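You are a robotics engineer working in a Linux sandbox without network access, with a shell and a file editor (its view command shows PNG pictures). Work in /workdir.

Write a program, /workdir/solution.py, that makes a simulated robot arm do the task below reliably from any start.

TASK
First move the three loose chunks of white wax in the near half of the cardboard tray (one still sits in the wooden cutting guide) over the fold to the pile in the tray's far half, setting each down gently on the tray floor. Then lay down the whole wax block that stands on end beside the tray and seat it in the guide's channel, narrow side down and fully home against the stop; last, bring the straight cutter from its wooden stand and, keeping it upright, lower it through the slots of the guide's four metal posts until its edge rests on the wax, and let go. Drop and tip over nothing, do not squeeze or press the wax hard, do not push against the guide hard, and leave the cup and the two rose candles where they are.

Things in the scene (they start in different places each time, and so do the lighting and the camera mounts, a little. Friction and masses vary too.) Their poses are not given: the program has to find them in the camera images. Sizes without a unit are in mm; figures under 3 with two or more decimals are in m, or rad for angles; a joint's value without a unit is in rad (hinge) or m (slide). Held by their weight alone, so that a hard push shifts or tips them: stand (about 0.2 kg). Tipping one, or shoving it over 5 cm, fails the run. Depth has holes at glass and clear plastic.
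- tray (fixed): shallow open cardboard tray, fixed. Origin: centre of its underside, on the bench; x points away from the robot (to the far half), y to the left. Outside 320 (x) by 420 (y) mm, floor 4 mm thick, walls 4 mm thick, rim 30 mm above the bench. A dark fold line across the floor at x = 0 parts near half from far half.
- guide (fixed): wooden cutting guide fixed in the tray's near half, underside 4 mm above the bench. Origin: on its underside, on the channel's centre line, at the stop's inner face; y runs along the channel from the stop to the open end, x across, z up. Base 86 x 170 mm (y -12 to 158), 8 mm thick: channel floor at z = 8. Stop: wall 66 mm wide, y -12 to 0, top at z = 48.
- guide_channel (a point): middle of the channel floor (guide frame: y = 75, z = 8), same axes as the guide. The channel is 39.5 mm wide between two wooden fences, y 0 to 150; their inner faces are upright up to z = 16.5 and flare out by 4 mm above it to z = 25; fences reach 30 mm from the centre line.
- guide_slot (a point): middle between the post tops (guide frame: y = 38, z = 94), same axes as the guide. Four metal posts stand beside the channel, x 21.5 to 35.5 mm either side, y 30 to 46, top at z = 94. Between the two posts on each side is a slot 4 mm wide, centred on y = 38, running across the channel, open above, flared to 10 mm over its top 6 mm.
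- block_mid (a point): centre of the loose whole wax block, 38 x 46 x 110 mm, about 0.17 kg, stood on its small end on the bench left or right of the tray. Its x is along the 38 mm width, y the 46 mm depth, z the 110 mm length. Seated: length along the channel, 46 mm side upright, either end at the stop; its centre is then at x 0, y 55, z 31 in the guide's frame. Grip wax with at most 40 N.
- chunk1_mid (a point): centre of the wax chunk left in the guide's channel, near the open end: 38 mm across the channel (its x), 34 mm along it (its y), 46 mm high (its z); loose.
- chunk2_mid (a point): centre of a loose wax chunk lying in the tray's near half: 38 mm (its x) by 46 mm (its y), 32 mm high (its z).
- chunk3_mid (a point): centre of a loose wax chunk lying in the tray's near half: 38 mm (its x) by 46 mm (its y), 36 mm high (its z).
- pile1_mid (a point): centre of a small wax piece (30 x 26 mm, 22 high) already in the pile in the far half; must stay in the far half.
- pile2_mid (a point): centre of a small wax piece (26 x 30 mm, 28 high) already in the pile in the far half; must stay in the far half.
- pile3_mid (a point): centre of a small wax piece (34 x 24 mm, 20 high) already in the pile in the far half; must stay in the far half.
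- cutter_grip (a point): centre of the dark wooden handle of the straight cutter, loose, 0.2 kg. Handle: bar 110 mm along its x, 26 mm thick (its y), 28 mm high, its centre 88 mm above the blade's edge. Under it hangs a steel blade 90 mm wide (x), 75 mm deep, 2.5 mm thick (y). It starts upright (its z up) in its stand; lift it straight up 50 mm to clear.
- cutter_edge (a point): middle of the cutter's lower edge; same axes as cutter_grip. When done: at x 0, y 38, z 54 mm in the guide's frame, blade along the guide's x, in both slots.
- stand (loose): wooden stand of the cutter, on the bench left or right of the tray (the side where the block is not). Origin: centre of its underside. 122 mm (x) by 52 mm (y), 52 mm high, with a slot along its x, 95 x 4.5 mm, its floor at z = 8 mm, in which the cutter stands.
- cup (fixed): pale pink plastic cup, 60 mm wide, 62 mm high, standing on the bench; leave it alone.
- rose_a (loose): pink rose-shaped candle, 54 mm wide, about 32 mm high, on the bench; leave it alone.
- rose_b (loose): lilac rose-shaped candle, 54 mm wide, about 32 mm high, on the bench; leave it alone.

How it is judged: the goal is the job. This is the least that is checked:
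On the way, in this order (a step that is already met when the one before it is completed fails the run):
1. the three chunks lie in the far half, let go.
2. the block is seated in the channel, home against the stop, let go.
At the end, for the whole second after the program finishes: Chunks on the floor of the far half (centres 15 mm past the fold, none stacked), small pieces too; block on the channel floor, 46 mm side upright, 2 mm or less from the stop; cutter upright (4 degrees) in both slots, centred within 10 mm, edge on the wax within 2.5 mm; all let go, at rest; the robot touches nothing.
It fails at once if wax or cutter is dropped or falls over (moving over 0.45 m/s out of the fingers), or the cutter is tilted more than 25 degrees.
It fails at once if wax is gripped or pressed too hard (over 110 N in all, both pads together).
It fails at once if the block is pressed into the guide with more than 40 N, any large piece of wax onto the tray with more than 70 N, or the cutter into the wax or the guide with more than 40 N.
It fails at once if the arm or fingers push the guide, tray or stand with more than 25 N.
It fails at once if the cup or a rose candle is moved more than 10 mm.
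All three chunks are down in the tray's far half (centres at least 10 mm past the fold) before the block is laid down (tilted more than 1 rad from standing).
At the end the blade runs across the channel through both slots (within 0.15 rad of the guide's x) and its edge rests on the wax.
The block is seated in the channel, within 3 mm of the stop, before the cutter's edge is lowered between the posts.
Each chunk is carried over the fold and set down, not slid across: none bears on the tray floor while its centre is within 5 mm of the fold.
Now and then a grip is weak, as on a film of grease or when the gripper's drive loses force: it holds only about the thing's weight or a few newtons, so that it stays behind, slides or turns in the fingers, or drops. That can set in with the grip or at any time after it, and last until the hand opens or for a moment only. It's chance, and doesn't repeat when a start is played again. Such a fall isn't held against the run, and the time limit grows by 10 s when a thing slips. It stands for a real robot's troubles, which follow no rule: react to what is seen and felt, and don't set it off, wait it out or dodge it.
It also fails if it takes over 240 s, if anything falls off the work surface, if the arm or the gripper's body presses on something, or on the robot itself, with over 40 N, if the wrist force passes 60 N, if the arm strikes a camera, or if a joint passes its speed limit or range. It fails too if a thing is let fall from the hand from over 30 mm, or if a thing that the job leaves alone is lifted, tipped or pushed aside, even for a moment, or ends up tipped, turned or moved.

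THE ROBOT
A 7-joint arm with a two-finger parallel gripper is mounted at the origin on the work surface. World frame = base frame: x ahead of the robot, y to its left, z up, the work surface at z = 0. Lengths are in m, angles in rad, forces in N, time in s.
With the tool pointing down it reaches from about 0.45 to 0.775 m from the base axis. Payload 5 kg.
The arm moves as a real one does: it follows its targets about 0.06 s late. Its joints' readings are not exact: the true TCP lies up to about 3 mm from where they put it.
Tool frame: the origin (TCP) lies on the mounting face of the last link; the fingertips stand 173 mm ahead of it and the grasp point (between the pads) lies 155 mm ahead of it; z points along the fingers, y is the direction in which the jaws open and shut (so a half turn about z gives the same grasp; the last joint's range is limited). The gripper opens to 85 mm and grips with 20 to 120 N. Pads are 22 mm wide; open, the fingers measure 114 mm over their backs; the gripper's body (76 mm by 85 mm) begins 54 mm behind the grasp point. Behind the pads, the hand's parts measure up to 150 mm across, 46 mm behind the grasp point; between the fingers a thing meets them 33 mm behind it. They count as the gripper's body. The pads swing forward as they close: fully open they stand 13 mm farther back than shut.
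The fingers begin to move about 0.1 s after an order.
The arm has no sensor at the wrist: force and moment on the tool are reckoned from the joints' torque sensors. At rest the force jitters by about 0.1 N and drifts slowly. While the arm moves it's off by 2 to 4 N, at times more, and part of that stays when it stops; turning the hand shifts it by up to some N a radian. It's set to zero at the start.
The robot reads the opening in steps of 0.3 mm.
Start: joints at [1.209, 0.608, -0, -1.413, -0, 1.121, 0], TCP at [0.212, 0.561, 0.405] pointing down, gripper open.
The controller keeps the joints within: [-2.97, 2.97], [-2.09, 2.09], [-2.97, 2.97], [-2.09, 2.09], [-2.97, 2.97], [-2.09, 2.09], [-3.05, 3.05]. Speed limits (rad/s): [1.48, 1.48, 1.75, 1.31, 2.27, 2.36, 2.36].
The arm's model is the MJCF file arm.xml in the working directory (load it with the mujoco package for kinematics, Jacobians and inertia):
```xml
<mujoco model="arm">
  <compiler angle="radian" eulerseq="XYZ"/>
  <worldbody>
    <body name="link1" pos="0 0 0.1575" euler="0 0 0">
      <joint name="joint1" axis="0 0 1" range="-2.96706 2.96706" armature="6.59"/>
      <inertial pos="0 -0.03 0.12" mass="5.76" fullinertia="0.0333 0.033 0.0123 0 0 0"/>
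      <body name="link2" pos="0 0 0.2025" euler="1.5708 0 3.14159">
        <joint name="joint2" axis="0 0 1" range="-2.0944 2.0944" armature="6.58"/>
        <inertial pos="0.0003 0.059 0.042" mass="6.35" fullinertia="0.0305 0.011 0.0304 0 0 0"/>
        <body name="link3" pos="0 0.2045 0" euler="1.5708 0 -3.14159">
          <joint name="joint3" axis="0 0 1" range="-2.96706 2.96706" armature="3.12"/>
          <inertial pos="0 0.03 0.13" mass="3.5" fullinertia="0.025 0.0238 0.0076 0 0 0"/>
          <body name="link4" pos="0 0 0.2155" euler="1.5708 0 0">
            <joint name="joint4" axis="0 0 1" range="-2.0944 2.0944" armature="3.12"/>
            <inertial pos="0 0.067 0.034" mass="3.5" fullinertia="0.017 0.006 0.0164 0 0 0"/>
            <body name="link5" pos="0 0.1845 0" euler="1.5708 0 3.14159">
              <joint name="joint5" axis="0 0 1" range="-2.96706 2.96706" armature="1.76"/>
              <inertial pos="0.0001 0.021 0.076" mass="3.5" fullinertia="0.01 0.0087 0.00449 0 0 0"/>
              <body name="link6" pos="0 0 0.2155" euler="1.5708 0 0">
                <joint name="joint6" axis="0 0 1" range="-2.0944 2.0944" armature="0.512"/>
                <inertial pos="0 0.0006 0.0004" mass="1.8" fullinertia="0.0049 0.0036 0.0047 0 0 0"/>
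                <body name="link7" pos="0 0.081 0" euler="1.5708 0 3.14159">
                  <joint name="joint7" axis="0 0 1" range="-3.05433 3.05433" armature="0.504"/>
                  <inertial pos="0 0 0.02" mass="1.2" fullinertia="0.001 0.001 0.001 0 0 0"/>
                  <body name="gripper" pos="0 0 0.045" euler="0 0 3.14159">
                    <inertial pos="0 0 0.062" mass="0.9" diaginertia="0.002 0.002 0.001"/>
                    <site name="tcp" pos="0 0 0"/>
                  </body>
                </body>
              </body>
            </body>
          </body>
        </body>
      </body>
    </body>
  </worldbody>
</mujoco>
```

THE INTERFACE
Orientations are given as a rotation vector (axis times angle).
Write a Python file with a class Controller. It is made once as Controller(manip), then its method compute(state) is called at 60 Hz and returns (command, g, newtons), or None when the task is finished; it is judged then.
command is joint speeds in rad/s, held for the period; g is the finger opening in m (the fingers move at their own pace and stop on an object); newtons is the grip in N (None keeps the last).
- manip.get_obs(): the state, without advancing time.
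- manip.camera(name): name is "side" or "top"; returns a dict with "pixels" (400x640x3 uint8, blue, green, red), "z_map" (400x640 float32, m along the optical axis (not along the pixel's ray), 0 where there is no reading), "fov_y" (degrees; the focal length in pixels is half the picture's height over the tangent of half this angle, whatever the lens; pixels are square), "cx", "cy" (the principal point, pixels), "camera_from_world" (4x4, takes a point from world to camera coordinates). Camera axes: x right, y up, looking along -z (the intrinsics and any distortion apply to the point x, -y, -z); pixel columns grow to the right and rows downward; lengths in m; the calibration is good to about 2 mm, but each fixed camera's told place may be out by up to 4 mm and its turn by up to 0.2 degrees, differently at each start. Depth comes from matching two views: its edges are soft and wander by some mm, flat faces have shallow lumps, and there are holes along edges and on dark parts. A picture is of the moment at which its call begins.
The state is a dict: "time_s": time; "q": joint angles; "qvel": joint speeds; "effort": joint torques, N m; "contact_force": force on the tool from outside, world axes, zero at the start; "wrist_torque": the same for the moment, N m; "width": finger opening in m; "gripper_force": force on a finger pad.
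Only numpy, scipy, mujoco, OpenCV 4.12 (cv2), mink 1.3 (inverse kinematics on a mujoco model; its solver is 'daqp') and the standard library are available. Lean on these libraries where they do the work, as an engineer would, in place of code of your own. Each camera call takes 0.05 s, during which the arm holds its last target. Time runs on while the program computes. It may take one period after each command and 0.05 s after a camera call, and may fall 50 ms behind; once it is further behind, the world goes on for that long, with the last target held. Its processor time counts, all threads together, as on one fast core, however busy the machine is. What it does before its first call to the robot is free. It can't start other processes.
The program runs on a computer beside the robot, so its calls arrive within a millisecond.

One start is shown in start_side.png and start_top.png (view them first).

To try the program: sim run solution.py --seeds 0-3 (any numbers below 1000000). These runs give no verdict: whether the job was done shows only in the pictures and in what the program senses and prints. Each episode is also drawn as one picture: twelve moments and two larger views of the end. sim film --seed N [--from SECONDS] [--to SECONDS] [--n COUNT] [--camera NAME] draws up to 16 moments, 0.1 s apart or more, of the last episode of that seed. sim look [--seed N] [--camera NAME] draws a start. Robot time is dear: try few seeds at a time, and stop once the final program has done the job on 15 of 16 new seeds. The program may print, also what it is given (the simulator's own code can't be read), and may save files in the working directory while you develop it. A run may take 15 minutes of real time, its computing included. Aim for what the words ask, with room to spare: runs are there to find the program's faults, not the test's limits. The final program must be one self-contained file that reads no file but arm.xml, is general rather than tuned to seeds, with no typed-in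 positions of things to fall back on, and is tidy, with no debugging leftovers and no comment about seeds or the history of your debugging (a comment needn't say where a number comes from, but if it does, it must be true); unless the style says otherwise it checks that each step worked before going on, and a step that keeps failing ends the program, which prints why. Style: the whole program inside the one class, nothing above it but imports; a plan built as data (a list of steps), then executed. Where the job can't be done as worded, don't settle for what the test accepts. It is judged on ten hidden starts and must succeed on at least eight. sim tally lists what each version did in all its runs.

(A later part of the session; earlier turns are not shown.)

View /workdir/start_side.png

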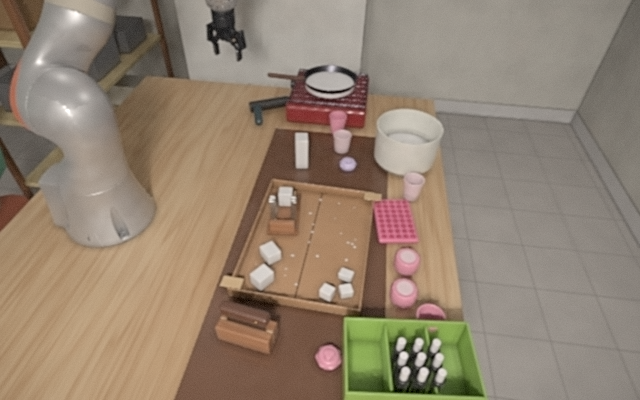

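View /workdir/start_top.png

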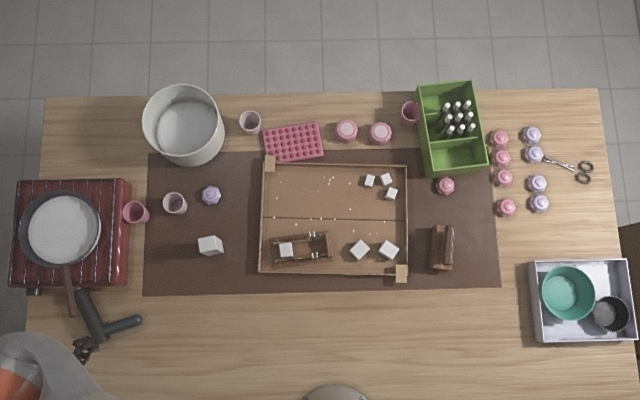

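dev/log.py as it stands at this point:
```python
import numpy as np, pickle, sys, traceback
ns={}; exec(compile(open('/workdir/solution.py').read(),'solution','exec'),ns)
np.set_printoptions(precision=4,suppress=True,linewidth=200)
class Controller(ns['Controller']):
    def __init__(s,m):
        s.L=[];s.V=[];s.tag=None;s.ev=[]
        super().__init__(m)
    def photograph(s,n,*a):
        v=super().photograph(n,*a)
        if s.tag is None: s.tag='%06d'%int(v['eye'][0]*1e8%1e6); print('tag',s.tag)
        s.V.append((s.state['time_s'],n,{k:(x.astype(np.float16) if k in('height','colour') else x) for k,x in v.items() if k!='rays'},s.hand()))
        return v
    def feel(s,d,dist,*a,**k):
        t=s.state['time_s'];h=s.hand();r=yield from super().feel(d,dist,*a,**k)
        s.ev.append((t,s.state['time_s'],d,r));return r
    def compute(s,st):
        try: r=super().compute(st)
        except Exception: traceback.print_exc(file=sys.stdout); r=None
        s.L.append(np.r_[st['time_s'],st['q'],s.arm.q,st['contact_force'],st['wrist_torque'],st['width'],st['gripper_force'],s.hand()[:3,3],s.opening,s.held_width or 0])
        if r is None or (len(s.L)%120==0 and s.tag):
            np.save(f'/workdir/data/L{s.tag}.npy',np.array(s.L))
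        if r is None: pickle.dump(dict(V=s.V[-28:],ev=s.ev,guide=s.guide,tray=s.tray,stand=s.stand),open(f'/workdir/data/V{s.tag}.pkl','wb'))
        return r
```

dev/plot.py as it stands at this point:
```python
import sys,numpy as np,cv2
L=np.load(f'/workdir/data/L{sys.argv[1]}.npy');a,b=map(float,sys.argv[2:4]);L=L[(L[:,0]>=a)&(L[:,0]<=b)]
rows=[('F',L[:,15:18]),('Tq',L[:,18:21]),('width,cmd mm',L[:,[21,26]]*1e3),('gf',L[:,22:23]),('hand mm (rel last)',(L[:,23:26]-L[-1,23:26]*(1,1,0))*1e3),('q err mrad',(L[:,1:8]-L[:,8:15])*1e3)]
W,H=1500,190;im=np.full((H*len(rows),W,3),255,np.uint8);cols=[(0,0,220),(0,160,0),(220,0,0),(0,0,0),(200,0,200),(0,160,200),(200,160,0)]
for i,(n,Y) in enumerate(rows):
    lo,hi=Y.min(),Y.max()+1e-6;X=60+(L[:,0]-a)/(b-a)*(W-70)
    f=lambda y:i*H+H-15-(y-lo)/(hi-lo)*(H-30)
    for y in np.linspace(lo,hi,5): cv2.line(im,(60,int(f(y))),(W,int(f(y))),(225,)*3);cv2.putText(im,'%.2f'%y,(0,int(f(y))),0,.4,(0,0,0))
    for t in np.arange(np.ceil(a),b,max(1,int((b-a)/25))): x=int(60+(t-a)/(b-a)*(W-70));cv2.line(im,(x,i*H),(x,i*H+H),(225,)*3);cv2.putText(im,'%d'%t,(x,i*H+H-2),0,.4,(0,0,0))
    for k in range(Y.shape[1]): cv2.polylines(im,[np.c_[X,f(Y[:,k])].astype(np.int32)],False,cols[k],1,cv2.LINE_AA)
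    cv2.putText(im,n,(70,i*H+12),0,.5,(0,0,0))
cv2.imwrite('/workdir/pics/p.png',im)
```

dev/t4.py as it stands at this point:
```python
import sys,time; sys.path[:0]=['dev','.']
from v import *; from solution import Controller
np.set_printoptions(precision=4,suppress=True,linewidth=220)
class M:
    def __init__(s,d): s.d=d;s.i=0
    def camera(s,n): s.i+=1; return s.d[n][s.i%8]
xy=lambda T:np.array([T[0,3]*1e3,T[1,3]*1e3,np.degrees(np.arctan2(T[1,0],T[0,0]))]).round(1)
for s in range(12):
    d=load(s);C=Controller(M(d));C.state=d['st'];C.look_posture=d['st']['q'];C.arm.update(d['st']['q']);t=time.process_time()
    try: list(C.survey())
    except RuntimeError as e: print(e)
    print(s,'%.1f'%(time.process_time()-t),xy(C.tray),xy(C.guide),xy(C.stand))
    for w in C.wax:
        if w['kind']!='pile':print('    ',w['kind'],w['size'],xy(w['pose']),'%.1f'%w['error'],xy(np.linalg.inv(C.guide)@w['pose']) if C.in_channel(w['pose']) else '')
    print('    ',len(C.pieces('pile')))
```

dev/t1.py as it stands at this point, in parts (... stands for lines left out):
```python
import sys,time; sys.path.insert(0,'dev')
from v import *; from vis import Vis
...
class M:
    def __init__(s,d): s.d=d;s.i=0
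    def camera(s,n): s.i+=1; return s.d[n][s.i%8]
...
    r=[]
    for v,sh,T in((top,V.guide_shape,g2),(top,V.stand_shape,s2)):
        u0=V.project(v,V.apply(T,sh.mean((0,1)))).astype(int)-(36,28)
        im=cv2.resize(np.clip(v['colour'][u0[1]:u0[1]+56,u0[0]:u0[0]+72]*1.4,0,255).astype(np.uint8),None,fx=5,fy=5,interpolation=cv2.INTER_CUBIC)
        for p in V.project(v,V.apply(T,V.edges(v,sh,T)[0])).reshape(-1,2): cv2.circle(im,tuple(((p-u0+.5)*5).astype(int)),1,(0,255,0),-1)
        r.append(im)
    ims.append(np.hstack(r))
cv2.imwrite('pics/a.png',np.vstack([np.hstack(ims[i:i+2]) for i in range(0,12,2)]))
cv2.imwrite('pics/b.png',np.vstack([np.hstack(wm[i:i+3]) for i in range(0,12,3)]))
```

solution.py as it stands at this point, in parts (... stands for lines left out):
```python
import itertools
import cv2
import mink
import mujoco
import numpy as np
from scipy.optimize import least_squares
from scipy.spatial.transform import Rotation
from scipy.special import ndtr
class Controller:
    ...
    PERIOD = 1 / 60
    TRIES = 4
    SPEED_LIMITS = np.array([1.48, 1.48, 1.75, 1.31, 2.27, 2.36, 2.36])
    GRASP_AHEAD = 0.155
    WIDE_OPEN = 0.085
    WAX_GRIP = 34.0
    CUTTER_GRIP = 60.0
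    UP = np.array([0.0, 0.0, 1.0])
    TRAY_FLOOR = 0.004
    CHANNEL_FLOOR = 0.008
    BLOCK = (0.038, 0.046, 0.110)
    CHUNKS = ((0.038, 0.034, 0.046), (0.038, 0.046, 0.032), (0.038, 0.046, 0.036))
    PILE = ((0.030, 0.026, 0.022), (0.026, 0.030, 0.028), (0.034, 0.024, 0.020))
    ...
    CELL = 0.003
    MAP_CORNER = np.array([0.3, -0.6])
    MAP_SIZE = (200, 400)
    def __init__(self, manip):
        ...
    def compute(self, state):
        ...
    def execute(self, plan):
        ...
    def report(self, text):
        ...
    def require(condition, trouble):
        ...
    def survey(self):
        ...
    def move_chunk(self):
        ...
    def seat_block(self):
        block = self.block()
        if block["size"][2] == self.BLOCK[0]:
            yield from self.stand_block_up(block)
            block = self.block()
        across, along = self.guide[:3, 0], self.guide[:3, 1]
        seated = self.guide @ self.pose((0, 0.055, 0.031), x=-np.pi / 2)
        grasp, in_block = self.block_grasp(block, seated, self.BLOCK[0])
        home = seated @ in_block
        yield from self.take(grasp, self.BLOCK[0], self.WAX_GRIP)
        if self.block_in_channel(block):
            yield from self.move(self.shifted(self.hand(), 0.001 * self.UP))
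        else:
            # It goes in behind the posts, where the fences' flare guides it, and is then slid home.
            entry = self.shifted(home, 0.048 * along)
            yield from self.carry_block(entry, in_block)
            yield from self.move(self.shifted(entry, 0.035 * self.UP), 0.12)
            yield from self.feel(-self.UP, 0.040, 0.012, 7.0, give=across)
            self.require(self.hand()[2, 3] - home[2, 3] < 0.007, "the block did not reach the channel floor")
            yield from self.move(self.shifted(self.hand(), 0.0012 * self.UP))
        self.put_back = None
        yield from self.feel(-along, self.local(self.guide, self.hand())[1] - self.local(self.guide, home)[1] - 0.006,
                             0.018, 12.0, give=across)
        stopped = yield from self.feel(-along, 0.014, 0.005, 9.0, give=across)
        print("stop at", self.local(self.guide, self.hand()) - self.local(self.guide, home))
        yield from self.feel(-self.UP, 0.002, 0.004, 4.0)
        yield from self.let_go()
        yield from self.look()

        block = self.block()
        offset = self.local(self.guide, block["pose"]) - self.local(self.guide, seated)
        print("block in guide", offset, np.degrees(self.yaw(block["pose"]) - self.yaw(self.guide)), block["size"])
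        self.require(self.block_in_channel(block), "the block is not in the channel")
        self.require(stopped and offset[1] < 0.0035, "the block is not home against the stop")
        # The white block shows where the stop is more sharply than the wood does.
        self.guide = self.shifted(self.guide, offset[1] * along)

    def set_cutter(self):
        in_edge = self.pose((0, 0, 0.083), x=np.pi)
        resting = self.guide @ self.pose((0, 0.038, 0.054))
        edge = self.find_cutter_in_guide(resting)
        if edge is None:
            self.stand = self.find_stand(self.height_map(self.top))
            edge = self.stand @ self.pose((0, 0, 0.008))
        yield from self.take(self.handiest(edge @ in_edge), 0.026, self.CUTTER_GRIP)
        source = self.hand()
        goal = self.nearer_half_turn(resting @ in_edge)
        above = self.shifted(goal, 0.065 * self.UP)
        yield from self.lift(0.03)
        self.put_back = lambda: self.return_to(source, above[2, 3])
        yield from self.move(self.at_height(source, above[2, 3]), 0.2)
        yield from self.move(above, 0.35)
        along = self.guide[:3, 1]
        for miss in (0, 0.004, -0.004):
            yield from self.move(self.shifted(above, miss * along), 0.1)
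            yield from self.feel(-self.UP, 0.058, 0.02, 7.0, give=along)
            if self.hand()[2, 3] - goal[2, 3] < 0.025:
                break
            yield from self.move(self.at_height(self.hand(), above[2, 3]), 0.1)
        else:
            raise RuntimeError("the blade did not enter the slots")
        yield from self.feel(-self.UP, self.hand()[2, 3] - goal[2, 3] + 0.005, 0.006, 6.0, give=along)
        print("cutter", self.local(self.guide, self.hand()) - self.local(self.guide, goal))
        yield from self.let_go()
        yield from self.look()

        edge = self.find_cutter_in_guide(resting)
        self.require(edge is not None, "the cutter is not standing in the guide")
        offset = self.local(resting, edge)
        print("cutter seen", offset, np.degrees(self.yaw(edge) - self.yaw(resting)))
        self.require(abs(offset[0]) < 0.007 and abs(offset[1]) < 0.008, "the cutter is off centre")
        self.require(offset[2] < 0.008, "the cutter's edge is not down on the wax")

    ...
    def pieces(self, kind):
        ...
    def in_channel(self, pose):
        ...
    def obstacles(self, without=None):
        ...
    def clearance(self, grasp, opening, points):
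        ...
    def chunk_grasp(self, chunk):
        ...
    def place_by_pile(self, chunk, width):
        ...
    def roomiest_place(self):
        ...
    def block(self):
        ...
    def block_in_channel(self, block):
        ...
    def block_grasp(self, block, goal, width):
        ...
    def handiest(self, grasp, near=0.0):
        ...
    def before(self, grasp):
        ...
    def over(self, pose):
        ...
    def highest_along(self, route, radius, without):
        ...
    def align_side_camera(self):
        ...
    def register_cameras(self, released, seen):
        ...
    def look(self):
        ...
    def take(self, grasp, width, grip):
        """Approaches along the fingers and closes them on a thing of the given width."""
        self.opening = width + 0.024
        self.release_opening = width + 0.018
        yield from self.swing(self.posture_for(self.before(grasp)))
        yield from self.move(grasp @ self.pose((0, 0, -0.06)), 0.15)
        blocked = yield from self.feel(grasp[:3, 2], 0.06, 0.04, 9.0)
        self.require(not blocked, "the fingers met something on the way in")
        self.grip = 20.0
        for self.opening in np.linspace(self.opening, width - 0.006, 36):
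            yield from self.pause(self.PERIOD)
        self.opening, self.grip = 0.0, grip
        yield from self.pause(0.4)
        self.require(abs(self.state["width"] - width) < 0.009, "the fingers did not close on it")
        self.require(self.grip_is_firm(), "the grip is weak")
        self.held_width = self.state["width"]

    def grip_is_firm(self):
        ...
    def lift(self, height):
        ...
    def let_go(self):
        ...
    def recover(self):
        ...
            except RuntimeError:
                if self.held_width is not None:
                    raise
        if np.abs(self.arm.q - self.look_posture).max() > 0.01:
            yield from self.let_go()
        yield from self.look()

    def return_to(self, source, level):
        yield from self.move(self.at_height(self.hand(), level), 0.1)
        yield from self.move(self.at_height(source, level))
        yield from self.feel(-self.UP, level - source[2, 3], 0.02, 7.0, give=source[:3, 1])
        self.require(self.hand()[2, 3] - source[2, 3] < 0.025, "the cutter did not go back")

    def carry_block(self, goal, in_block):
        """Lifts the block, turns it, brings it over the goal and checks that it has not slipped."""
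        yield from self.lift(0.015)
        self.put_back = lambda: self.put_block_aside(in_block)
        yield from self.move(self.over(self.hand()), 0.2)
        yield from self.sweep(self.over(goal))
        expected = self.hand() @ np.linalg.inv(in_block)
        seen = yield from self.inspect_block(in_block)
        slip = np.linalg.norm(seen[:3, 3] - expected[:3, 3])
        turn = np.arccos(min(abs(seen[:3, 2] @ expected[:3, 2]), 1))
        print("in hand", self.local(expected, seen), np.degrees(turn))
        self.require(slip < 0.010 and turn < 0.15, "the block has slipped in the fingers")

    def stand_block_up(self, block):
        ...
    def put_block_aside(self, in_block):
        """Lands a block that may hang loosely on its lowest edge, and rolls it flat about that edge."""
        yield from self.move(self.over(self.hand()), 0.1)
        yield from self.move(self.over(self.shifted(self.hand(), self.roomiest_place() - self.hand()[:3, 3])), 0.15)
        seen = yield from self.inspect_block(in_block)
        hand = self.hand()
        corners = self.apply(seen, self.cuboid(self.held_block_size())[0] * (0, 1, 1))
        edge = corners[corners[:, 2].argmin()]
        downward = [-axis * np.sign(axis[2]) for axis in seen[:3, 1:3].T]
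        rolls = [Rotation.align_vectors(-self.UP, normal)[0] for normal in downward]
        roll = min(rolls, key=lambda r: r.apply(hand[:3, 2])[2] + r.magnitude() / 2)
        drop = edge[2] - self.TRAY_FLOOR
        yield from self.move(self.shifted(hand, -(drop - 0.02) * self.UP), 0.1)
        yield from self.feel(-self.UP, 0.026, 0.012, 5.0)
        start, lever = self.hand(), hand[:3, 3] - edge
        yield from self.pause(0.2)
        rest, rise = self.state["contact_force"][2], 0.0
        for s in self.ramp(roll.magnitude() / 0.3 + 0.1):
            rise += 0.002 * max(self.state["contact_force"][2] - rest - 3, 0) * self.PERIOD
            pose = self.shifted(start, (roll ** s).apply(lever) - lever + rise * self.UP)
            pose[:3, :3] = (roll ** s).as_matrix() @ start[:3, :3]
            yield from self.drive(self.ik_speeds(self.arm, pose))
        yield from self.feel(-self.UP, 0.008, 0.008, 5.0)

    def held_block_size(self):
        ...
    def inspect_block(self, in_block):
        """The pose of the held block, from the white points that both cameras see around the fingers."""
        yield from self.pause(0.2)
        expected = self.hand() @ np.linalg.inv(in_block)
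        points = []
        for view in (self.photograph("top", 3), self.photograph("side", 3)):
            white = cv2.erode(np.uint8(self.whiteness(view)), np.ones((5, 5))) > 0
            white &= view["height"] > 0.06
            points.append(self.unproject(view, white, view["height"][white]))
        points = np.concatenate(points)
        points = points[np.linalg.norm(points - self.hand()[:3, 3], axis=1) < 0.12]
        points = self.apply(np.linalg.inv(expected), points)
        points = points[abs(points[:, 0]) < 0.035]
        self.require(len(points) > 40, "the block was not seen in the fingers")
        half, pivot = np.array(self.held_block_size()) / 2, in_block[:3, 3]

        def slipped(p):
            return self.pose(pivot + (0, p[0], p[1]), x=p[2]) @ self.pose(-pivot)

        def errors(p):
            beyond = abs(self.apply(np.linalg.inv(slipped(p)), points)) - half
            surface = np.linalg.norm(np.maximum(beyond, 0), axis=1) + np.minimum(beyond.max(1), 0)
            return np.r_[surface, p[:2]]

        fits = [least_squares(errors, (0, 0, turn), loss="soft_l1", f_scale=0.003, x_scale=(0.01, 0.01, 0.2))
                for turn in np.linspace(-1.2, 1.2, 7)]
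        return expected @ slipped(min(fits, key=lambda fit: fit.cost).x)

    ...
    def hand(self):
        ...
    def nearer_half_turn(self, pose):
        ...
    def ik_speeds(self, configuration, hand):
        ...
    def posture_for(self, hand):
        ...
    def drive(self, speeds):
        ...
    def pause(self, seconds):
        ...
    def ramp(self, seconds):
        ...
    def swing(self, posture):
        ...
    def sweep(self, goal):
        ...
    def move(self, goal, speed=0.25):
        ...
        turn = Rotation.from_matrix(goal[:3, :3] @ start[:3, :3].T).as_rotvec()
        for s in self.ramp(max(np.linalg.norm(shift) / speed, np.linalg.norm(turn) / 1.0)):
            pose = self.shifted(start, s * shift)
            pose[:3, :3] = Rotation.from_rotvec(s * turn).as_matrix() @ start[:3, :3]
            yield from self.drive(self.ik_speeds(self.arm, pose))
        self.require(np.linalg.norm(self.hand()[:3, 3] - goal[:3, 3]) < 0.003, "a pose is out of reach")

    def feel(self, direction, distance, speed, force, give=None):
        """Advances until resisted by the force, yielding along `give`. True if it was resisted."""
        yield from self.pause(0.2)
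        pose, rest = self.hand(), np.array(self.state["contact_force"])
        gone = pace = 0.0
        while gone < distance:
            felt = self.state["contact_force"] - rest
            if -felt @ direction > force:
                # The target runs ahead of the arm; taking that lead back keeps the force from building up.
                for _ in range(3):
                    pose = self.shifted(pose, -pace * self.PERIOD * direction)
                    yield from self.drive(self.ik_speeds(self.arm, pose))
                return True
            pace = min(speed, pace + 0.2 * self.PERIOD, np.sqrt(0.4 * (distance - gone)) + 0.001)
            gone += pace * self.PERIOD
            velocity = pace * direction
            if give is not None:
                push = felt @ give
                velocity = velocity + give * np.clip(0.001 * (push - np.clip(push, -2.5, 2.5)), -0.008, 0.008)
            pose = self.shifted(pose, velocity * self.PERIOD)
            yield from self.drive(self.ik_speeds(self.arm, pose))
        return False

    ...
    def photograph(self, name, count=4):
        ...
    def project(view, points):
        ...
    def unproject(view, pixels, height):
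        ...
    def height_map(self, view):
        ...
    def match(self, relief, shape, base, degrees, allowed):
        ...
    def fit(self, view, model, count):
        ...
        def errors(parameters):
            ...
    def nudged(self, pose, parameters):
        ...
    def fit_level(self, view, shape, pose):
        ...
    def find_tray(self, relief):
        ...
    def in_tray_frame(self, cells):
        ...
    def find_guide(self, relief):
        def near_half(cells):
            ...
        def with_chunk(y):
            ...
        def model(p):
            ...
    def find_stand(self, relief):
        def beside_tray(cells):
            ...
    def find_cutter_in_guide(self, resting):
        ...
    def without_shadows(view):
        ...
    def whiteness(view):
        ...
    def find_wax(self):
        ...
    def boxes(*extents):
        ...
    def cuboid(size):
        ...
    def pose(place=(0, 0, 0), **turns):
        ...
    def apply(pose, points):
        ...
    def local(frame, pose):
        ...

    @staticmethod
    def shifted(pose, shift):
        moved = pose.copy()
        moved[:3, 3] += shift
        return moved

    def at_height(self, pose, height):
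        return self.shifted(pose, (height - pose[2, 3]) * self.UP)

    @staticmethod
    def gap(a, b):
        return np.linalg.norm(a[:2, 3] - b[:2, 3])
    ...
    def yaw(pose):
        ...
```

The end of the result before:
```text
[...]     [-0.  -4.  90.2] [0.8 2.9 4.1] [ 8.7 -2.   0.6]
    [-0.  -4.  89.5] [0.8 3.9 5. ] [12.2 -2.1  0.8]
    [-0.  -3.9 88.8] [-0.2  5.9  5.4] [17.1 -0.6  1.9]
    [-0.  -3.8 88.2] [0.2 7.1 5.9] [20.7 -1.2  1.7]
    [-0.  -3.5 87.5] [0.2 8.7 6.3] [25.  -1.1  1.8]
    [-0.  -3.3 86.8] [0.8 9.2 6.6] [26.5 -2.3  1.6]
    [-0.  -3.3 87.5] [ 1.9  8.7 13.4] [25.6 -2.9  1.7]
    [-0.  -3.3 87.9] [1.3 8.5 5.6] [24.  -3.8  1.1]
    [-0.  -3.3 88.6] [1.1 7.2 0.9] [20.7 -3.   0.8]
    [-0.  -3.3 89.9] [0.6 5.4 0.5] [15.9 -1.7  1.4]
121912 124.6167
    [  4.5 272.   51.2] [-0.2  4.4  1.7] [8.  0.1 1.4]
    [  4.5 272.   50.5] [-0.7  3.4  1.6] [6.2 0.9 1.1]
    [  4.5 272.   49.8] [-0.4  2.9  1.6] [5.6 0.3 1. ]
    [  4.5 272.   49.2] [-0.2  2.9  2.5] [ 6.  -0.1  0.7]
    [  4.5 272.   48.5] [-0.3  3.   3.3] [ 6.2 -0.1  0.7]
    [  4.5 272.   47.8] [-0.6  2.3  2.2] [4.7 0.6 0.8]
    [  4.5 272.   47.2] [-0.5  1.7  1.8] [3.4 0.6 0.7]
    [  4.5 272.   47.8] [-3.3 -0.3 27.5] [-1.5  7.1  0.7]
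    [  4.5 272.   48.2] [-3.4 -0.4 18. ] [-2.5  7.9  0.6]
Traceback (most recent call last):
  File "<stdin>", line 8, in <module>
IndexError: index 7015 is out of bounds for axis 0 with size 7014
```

```bash
cd /workdir; python - <<'E'
exec(open('dev/ed.py').read())
sec('''            yield from self.move(self.shifted(entry, 0.035''','''            yield from self.move(self.shifted(self.hand(), 0.0012''','''            yield from self.move(self.shifted(entry, 0.032 * self.UP), 0.15)
            short = yield from self.insert(entry, across, 0.003, 0.008)
            self.require(short < 0.008, "the block did not reach the channel floor")
''')
sec('''        self.put_back = lambda: self.return_to''','''        print("cutter", ''','''        self.put_back = lambda: self.require(False, "the cutter cannot be put down safely")
        yield from self.move(self.at_height(self.hand(), above[2, 3]), 0.2)
        yield from self.move(above, 0.35)
        yield from self.feel(-self.UP, 0.021, 0.02, 7.0)
        # A cutter that has slid down in the fingers meets the wax early.
        short = yield from self.insert(goal, self.guide[:3, 1], 0.005, 0.028)
        self.require(short < 0.028, "the blade did not enter the slots")
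''')
rep("        source = self.hand()\n","")
sec("    def return_to(","    def carry_block",'''    def insert(self, goal, across, near, acceptable):
        """Lowers what is held into a gap that runs square to `across`; returns how far short it ends.

        If it catches short of the goal, it is centred between the gap's walls and lowered again,
        in the later tries also turned a little, or moved aside if no walls can be felt.
        """
        short = np.inf
        for turn, aside in ((0, 0), (0, 0.004), (0.014, -0.008), (-0.028, 0.004), (0.014, 0)):
            if short < np.inf:
                yield from self.move(self.shifted(self.hand(), 0.0012 * self.UP))
                yield from self.move(self.turned(self.hand(), turn))
                if not (yield from self.centre(across)):
                    yield from self.move(self.shifted(self.hand(), aside * across), 0.02)
            yield from self.feel(-self.UP, self.hand()[2, 3] - goal[2, 3] + 0.005, 0.01, 7.0, give=across)
            before, short = short, self.hand()[2, 3] - goal[2, 3]
            print("insert", self.local(self.guide, self.hand()) - self.local(self.guide, goal))
            if short < near or (short < acceptable and before - short < 0.002):
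                break
        return short

    def centre(self, across):
        """Feels for a wall on either side and stops midway. False, and back at the start, without two."""
        start, walls = self.hand(), []
        yield from self.pause(0.2)
        rest = np.array(self.state["contact_force"])
        for side in (1, -1):
            if (yield from self.feel(side * across, 0.007 + 0.004 * len(walls), 0.005, 6.0, rest=None)):
                walls.append(self.hand()[:3, 3])
            yield from self.move(start, 0.02)
        if len(walls) == 2:
            yield from self.move(self.shifted(start, np.mean(walls, axis=0) - start[:3, 3]), 0.02)
        return len(walls) == 2

''')
sec("    def centre(","    def carry_block",'''    def centre(self, across):
        """Feels for a wall on either side and stops midway. False, and back at the start, without two."""
        start, rest = self.hand(), self.free_force
        walls = []
        for side in (1, -1):
            travel = 0.007 - side * (self.hand()[:3, 3] - start[:3, 3]) @ across
            if (yield from self.feel(side * across, travel, 0.005, 6.0, rest=rest)):
                walls.append(self.hand()[:3, 3])
        found = len(walls) == 2
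        print("walls", [(w - start[:3, 3]) @ across for w in walls])
        yield from self.move(self.pose(np.mean(walls, axis=0) - start[:3, 3]) @ start if found else start, 0.02)
        return found

'''.replace("def centre(self, across)","def centre(self, across, rest)").replace("start, rest = self.hand(), self.free_force\n        walls = []","start, walls = self.hand(), []"))
rep("self.centre(across)","self.centre(across, rest)")
rep('''        short = np.inf
''','''        yield from self.pause(0.2)
        rest, short = np.array(self.state["contact_force"]), np.inf
''')
rep("0.01, 7.0, give=across)\n            before","0.01, 7.0, across, rest)\n            before")
rep('''give=None):
        """Advances until resisted by the force, yielding along `give`. True if it was resisted."""
        yield from self.pause(0.2)
        pose, rest = self.hand(), np.array(self.state["contact_force"])
        gone = pace = 0.0
''','''give=None, rest=None):
        """Advances until resisted by the force, yielding along `give`. True if it was resisted.

        Forces count from `rest`, by default the reading just before the move.
        """
        if rest is None:
            yield from self.pause(0.2)
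            rest = np.array(self.state["contact_force"])
        pose, gone, pace = self.hand(), 0.0, 0.0
''')
rep('''    def at_height(''','''    def turned(self, pose, angle):
        """The pose turned about the vertical through its own origin."""
        return self.pose(pose[:3, 3], z=angle) @ self.shifted(pose, -pose[:3, 3])

    def at_height(''')
rep("slip < 0.010 and turn < 0.15","slip < 0.014 and turn < 0.12")
rep('''        self.held_width = self.state["width"]
''','''        self.held_width = self.state["width"]
        self.put_back = lambda: self.feel(-self.UP, self.hand()[2, 3] - 0.022, 0.02, 6.0)
''')
rep('''        # The white block shows where the stop is more sharply than the wood does.
        self.guide = self.shifted(self.guide, offset[1] * along)
''','')
save()
E
time sim run dev/log.py --seeds 2-5
```

```text
seed 2: ran (96.78 s, 5.33 s of it while the program computed)
  peaks (forces smoothed over 0.04 s; joint_speed as a share of its limit): {'wrist_N': 12.94, 'joint_speed': 0.71}
  printed:
    tag 586276
    side [array([ 0.0006, -0.0007,  0.    ]), array([ 0.0014, -0.0022,  0.    ])]
       0.1 s  survey the bench: done
    shift [-0.0074  0.0003  0.    ] [-0.9994  0.0349  0.0075]
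      18.0 s  move the first chunk: done
    shift [-0.0075 -0.0021  0.    ] [-0.0349 -0.9994  0.0024]
      36.2 s  move the second chunk: done
    shift [-0.0075 -0.002   0.    ] [-0.0349 -0.9994  0.0022]
      52.3 s  move the third chunk: done
    in hand [-0.      0.0079  0.0013] 1.5669176416685222
    insert [ 0.003  -0.      0.0052]
    walls [np.float64(0.0017222206083286188), np.float64(-0.00041667196201256837)]
    insert [ 0.0037 -0.      0.0052]
    stop at [0.0037 0.0005 0.0064]
    block in guide [0.0001 0.0009 0.    ] 89.62843603183985 [0.11  0.038 0.046]
      77.8 s  seat the block: done
    insert [-0.     -0.     -0.0002]
    cutter [-0.     -0.     -0.0002]
    cutter seen [-0.0029  0.007  -0.004 ] -0.8638376201547193
      94.8 s  set the cutter: done
      94.8 s  job finished
seed 3: ran (96.38 s, 5.67 s of it while the program computed)
  peaks (forces smoothed over 0.04 s; joint_speed as a share of its limit): {'wrist_N': 12.89, 'joint_speed': 0.7}
  printed:
    tag 912520
    side [array([-0.0022,  0.0004,  0.    ]), array([-0.0013, -0.0025,  0.    ])]
       0.1 s  survey the bench: done
    shift [-0.0019  0.      0.    ] [-1.      0.      0.0019]
      18.4 s  move the first chunk: done
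    shift [-0.0019  0.0011  0.    ] [-0.     -1.     -0.0011]
      36.7 s  move the second chunk: done
    shift [-0.0019  0.0013  0.    ] [ 0.     -1.     -0.0014]
      52.9 s  move the third chunk: done
    in hand [0.     0.0039 0.0013] 2.8677158105518736
    insert [ 0.0014 -0.      0.0065]
    walls [np.float64(0.0014722208147033876), np.float64(-0.0003333380723325332)]
    insert [ 0.002  -0.      0.0064]
    stop at [0.002  0.0036 0.0076]
    block in guide [-0.0001  0.0017  0.    ] 89.70194040988217 [0.11  0.038 0.046]
      77.5 s  seat the block: done
    insert [-0.      0.0002 -0.0002]
    cutter [-0.      0.0002 -0.0002]
    cutter seen [-0.0004  0.0078 -0.0051] -2.3128004252186276
      94.4 s  set the cutter: done
      94.4 s  job finished
seed 4: ran (99.88 s, 5.38 s of it while the program computed)
  peaks (forces smoothed over 0.04 s; joint_speed as a share of its limit): {'wrist_N': 12.47, 'joint_speed': 0.7}
  printed:
    tag 683258
    side [array([-0.0016,  0.0004,  0.    ]), array([-0.0005, -0.0023,  0.    ])]
       0.1 s  survey the bench: done
    shift [ 0.0033 -0.0002  0.    ] [-0.9986  0.0523 -0.0033]
      17.8 s  move the first chunk: done
    shift [ 0.0033 -0.      0.    ] [-0.0523 -0.9986 -0.0002]
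      35.6 s  move the second chunk: done
    shift [ 0.0033 -0.0003  0.    ] [-0.0523 -0.9986  0.0004]
      51.8 s  move the third chunk: done
    in hand [-0.      0.0051 -0.0001] 0.9062584610492478
    insert [ 0.0011 -0.      0.0037]
    walls [np.float64(0.001472220247067685), np.float64(-0.0003333394305351365)]
    insert [ 0.0017 -0.      0.0037]
    stop at [0.0017 0.0007 0.0049]
    block in guide [0.0003 0.0014 0.    ] 89.59734280417484 [0.11  0.038 0.046]
      76.5 s  seat the block: done
    insert [-0.     -0.0005  0.0338]
    walls [np.float64(0.0003055575837464736), np.float64(-0.0044166635646723275)]
    insert [-0.     -0.0023 -0.    ]
    cutter [-0.     -0.0023 -0.    ]
    cutter seen [-0.0023  0.0006 -0.0077] -1.8173352548750863
      97.8 s  set the cutter: done
      97.8 s  job finished
seed 5: ran (97.12 s, 5.37 s of it while the program computed)
  peaks (forces smoothed over 0.04 s; joint_speed as a share of its limit): {'wrist_N': 12.04, 'joint_speed': 0.7}
  printed:
    tag 510147
    side [array([-0.0026,  0.0024,  0.    ]), array([-0.0004, -0.003 ,  0.    ])]
       0.1 s  survey the bench: done
    shift [ 0.0002 -0.      0.    ] [-0.9994  0.0349 -0.0002]
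      18.5 s  move the first chunk: done
    shift [ 0.0002 -0.0019  0.    ] [-0.0349 -0.9994  0.0019]
      35.8 s  move the second chunk: done
    shift [ 0.0002 -0.0019  0.    ] [ 0.9994 -0.0349  0.0003]
      50.4 s  move the third chunk: done
    in hand [-0.      0.0056  0.0026] 2.276087528897967
    insert [ 0.0002 -0.      0.0133]
    walls [np.float64(0.00338888721660819), np.float64(-0.000500005359842176)]
    insert [ 0.0016 -0.      0.0039]
    walls [np.float64(0.0007222206897157438), np.float64(-0.0008333384806133983)]
    insert [ 0.0015 -0.      0.0039]
    stop at [0.0015 0.0011 0.0051]
    block in guide [0.0001 0.0015 0.    ] 88.67569762333595 [0.11  0.038 0.046]
      78.3 s  seat the block: done
    insert [-0.      0.0005 -0.    ]
    cutter [-0.      0.0005 -0.    ]
    cutter seen [ 0.0016  0.005  -0.0035] -1.0458112970698463
      95.2 s  set the cutter: done
      95.2 s  job finished
seed 2 drawn, picture: /workdir/pics/film_21_2.png
seed 3 drawn, picture: /workdir/pics/film_21_3.png
seed 4 drawn, picture: /workdir/pics/film_21_4.png
seed 5 drawn, picture: /workdir/pics/film_21_5.png
4 run

real	2m9.020s
user	0m0.038s
sys	0m0.015s
```

```bash
cd /workdir; python dev/plot.py 912520 56 75; cat > dev/ih.py <<'E'
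exec(open('dev/t4.py').read().split('for s in range')[0])
import pickle
C=Controller(None);rows=[]
for tag in sys.argv[1:]:
    D=pickle.load(open(f'data/V{tag}.pkl','rb'));r=[]
    V=D['V'];ih=[x for x in V if x[3][2,2]>-.9][:2]
    ib=C.pose((0,-.019,.023),x=-3*np.pi/4,z=np.pi/2)
    for t,n,v,h in ih+V[-2:]:
        T=max((h@np.linalg.inv(ib@C.pose(z=a)) for a in(0,np.pi)),key=lambda T:-T[2,1]) if h[2,2]>-.9 else D['guide']@C.pose((0,.055,.031),x=-np.pi/2)
        u0=C.project(v,T[:3,3]).astype(int)-(36,36)
        im=cv2.resize(np.clip(v['colour'][u0[1]:u0[1]+72,u0[0]:u0[0]+72],0,255).astype(np.uint8),None,fx=5,fy=5,interpolation=cv2.INTER_CUBIC)
        for p in C.project(v,C.apply(T,C.cuboid(C.BLOCK))).reshape(-1,2): cv2.circle(im,tuple(((p-u0+.5)*5).astype(int)),2,(0,255,0),-1)
        r.append(im)
    rows.append(np.hstack(r))
cv2.imwrite('pics/a.png',np.vstack(rows))
E
python dev/ih.py 586276 912520 683258 510147
```

View /workdir/pics/a.png

View /workdir/pics/p.png

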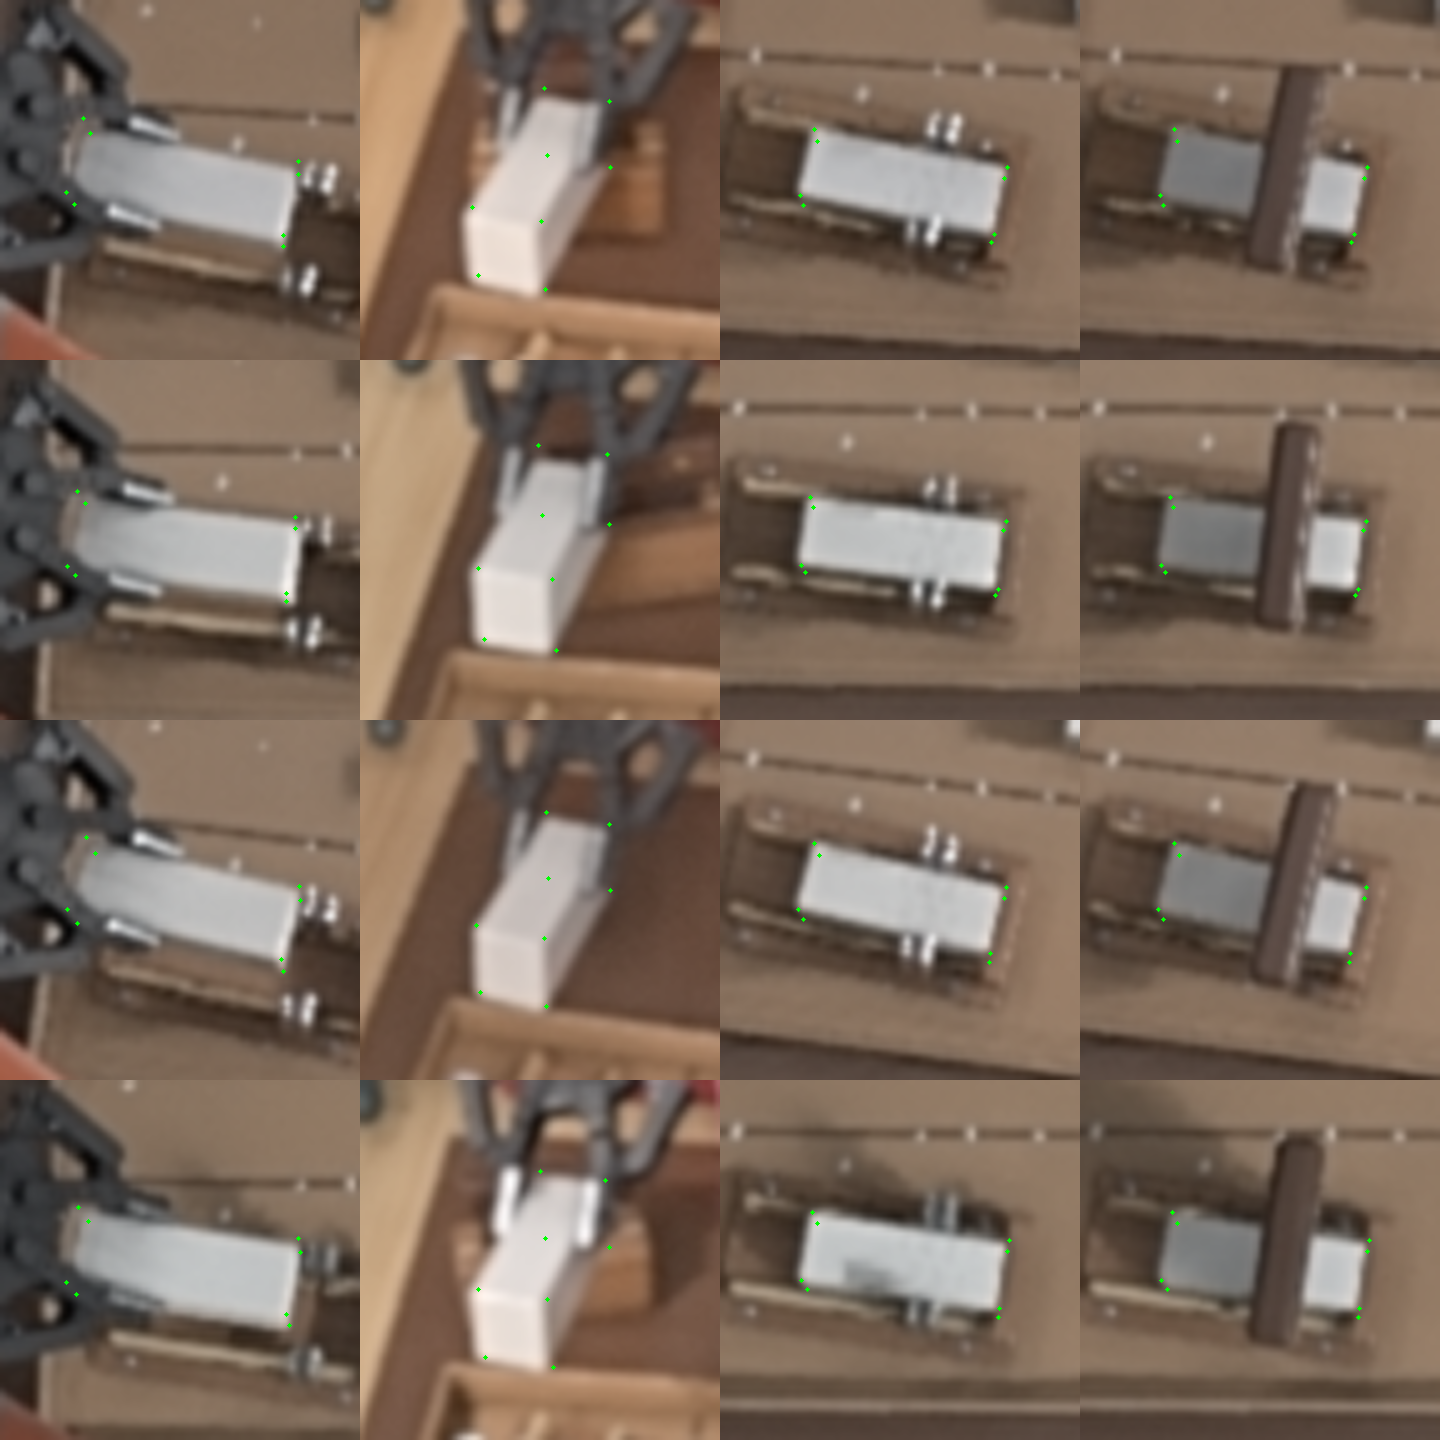

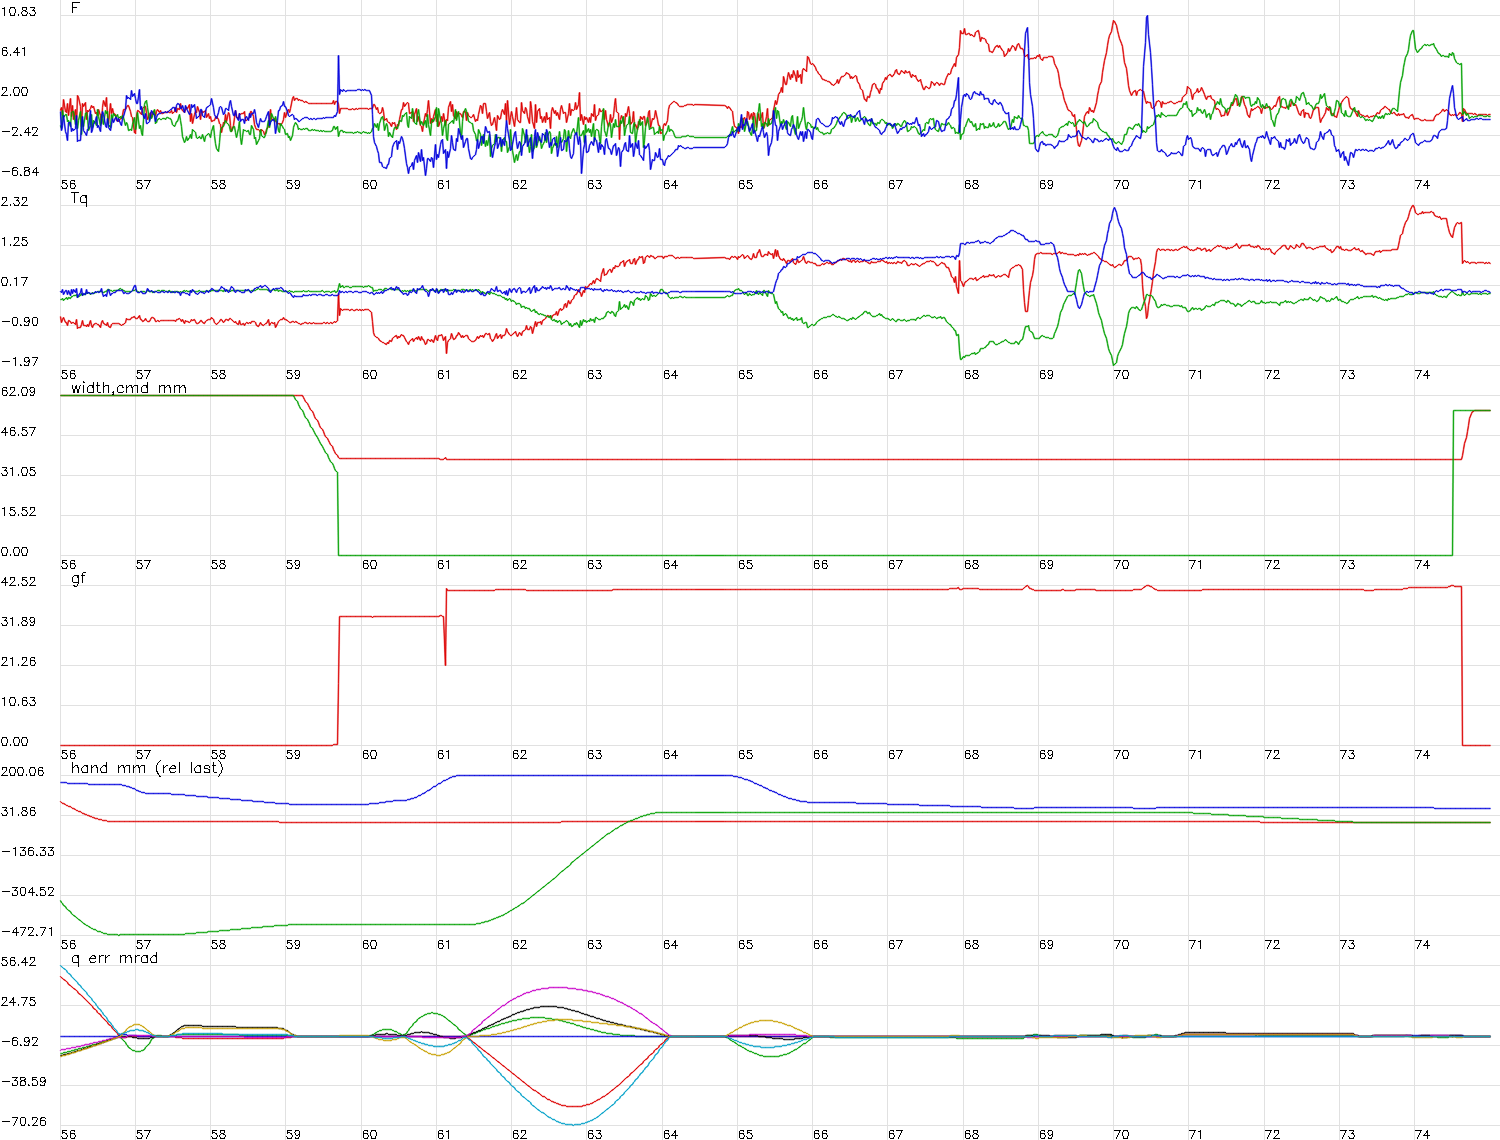

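```bash
cd /workdir; cat > dev/ih2.py <<'E'
exec(open('dev/t4.py').read().split('for s in range')[0])
import pickle
C=Controller(None)
for tag,truth in (('618665',(.2,.1,4.3)),('586276',(3.7,.5,5.2)),('912520',(2,3.6,6.4)),('683258',(1.7,.7,3.7)),('510147',(1.5,1.1,3.9))):
    D=pickle.load(open(f'data/V{tag}.pkl','rb'));G=D['guide']
    t,n,v,h=[x for x in D['V'] if x[3][2,2]>-.9][0];v['colour']=v['colour'].astype(np.float32)
    ib=C.pose((0,-.019,.023),x=-3*np.pi/4,z=np.pi/2)
    T=max((h@np.linalg.inv(ib@C.pose(z=a)) for a in(0,np.pi)),key=lambda T:-T[2,1])@C.pose(x=np.pi/2)
    o=[]
    for sh in (C.boxes((-19,19,-55,55,-23,23)),C.boxes((-19,19,-55,0,-23,23))):
        F,e=C.fit_level(v,sh,T@C.pose((0,0,-.004)));o+=[-xy(np.linalg.inv(T)@F),-C.local(T,F@C.pose((0,-.055,0)))[0]*1e3]
    w=C.apply(np.linalg.inv(G),C.apply(D['tray'],np.array([(-.15,.206,0),(0,.206,0)])))
    print(truth,o,'wall',np.interp(0,w[:,0],w[:,1]))
E
python dev/ih2.py
```

```text
(0.2, 0.1, 4.3) [array([3.7, 6.3, 8.2]), np.float64(11.487957163567808), array([ 1.3, -0.5,  0.7]), np.float64(2.049347952364576)] wall 0.1846801307864158
(3.7, 0.5, 5.2) [array([ 4.3,  3.7, -0.9]), np.float64(3.392932471132549), array([ 2.9, -1.3,  1.4]), np.float64(4.209605442300887)] wall 0.17794540194348674
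(2, 3.6, 6.4) [array([ 2.4,  5.2, -0.6]), np.float64(1.8356751167748462), array([1.7, 2.2, 1.5]), np.float64(3.152049796951933)] wall 0.18848763034176455
(1.7, 0.7, 3.7) [array([ 0.9,  0.4, -0.5]), np.float64(0.40158842357368585), array([ 0.1, -1.5,  0.9]), np.float64(0.9026150035963177)] wall 0.1876010268387799
(1.5, 1.1, 3.9) [array([1.6, 4.1, 2.9]), np.float64(4.366675322625758), array([ 1.5, -1.1,  1.1]), np.float64(2.5329927395559793)] wall 0.19019456646597827
```

```bash
cd /workdir; cat > dev/cu.py <<'E'
exec(open('dev/t4.py').read().split('for s in range')[0])
import pickle
C=Controller(None);rows=[]
for tag in sys.argv[1:]:
    D=pickle.load(open(f'data/V{tag}.pkl','rb'));G=D['guide'];r=[]
    for v,z in((D['V'][-2][2],.094),(D['V'][-1][2],.156)):
        X,Y=np.meshgrid(np.arange(.07,-.07,-.0004),np.arange(.078,-.002,-.0004),indexing='ij')
        im=cv2.remap(v['colour'].astype(np.float32),C.project(v,C.apply(G,np.dstack([X,Y,X*0+z]))).astype(np.float32),None,cv2.INTER_CUBIC)
        im=np.clip(im*1.3,0,255).astype(np.uint8)
        for y in ((30,38,46) if z<.1 else (25,38,51)): im[::4,int((78-y)/.4)]=(0,255,0)
        r.append(im)
    rows.append(np.vstack(r))
cv2.imwrite('pics/a.png',cv2.resize(np.hstack(rows),None,fx=1.5,fy=1.5))
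E
python dev/cu.py 618665 586276 912520 683258 510147
```

View /workdir/pics/a.png

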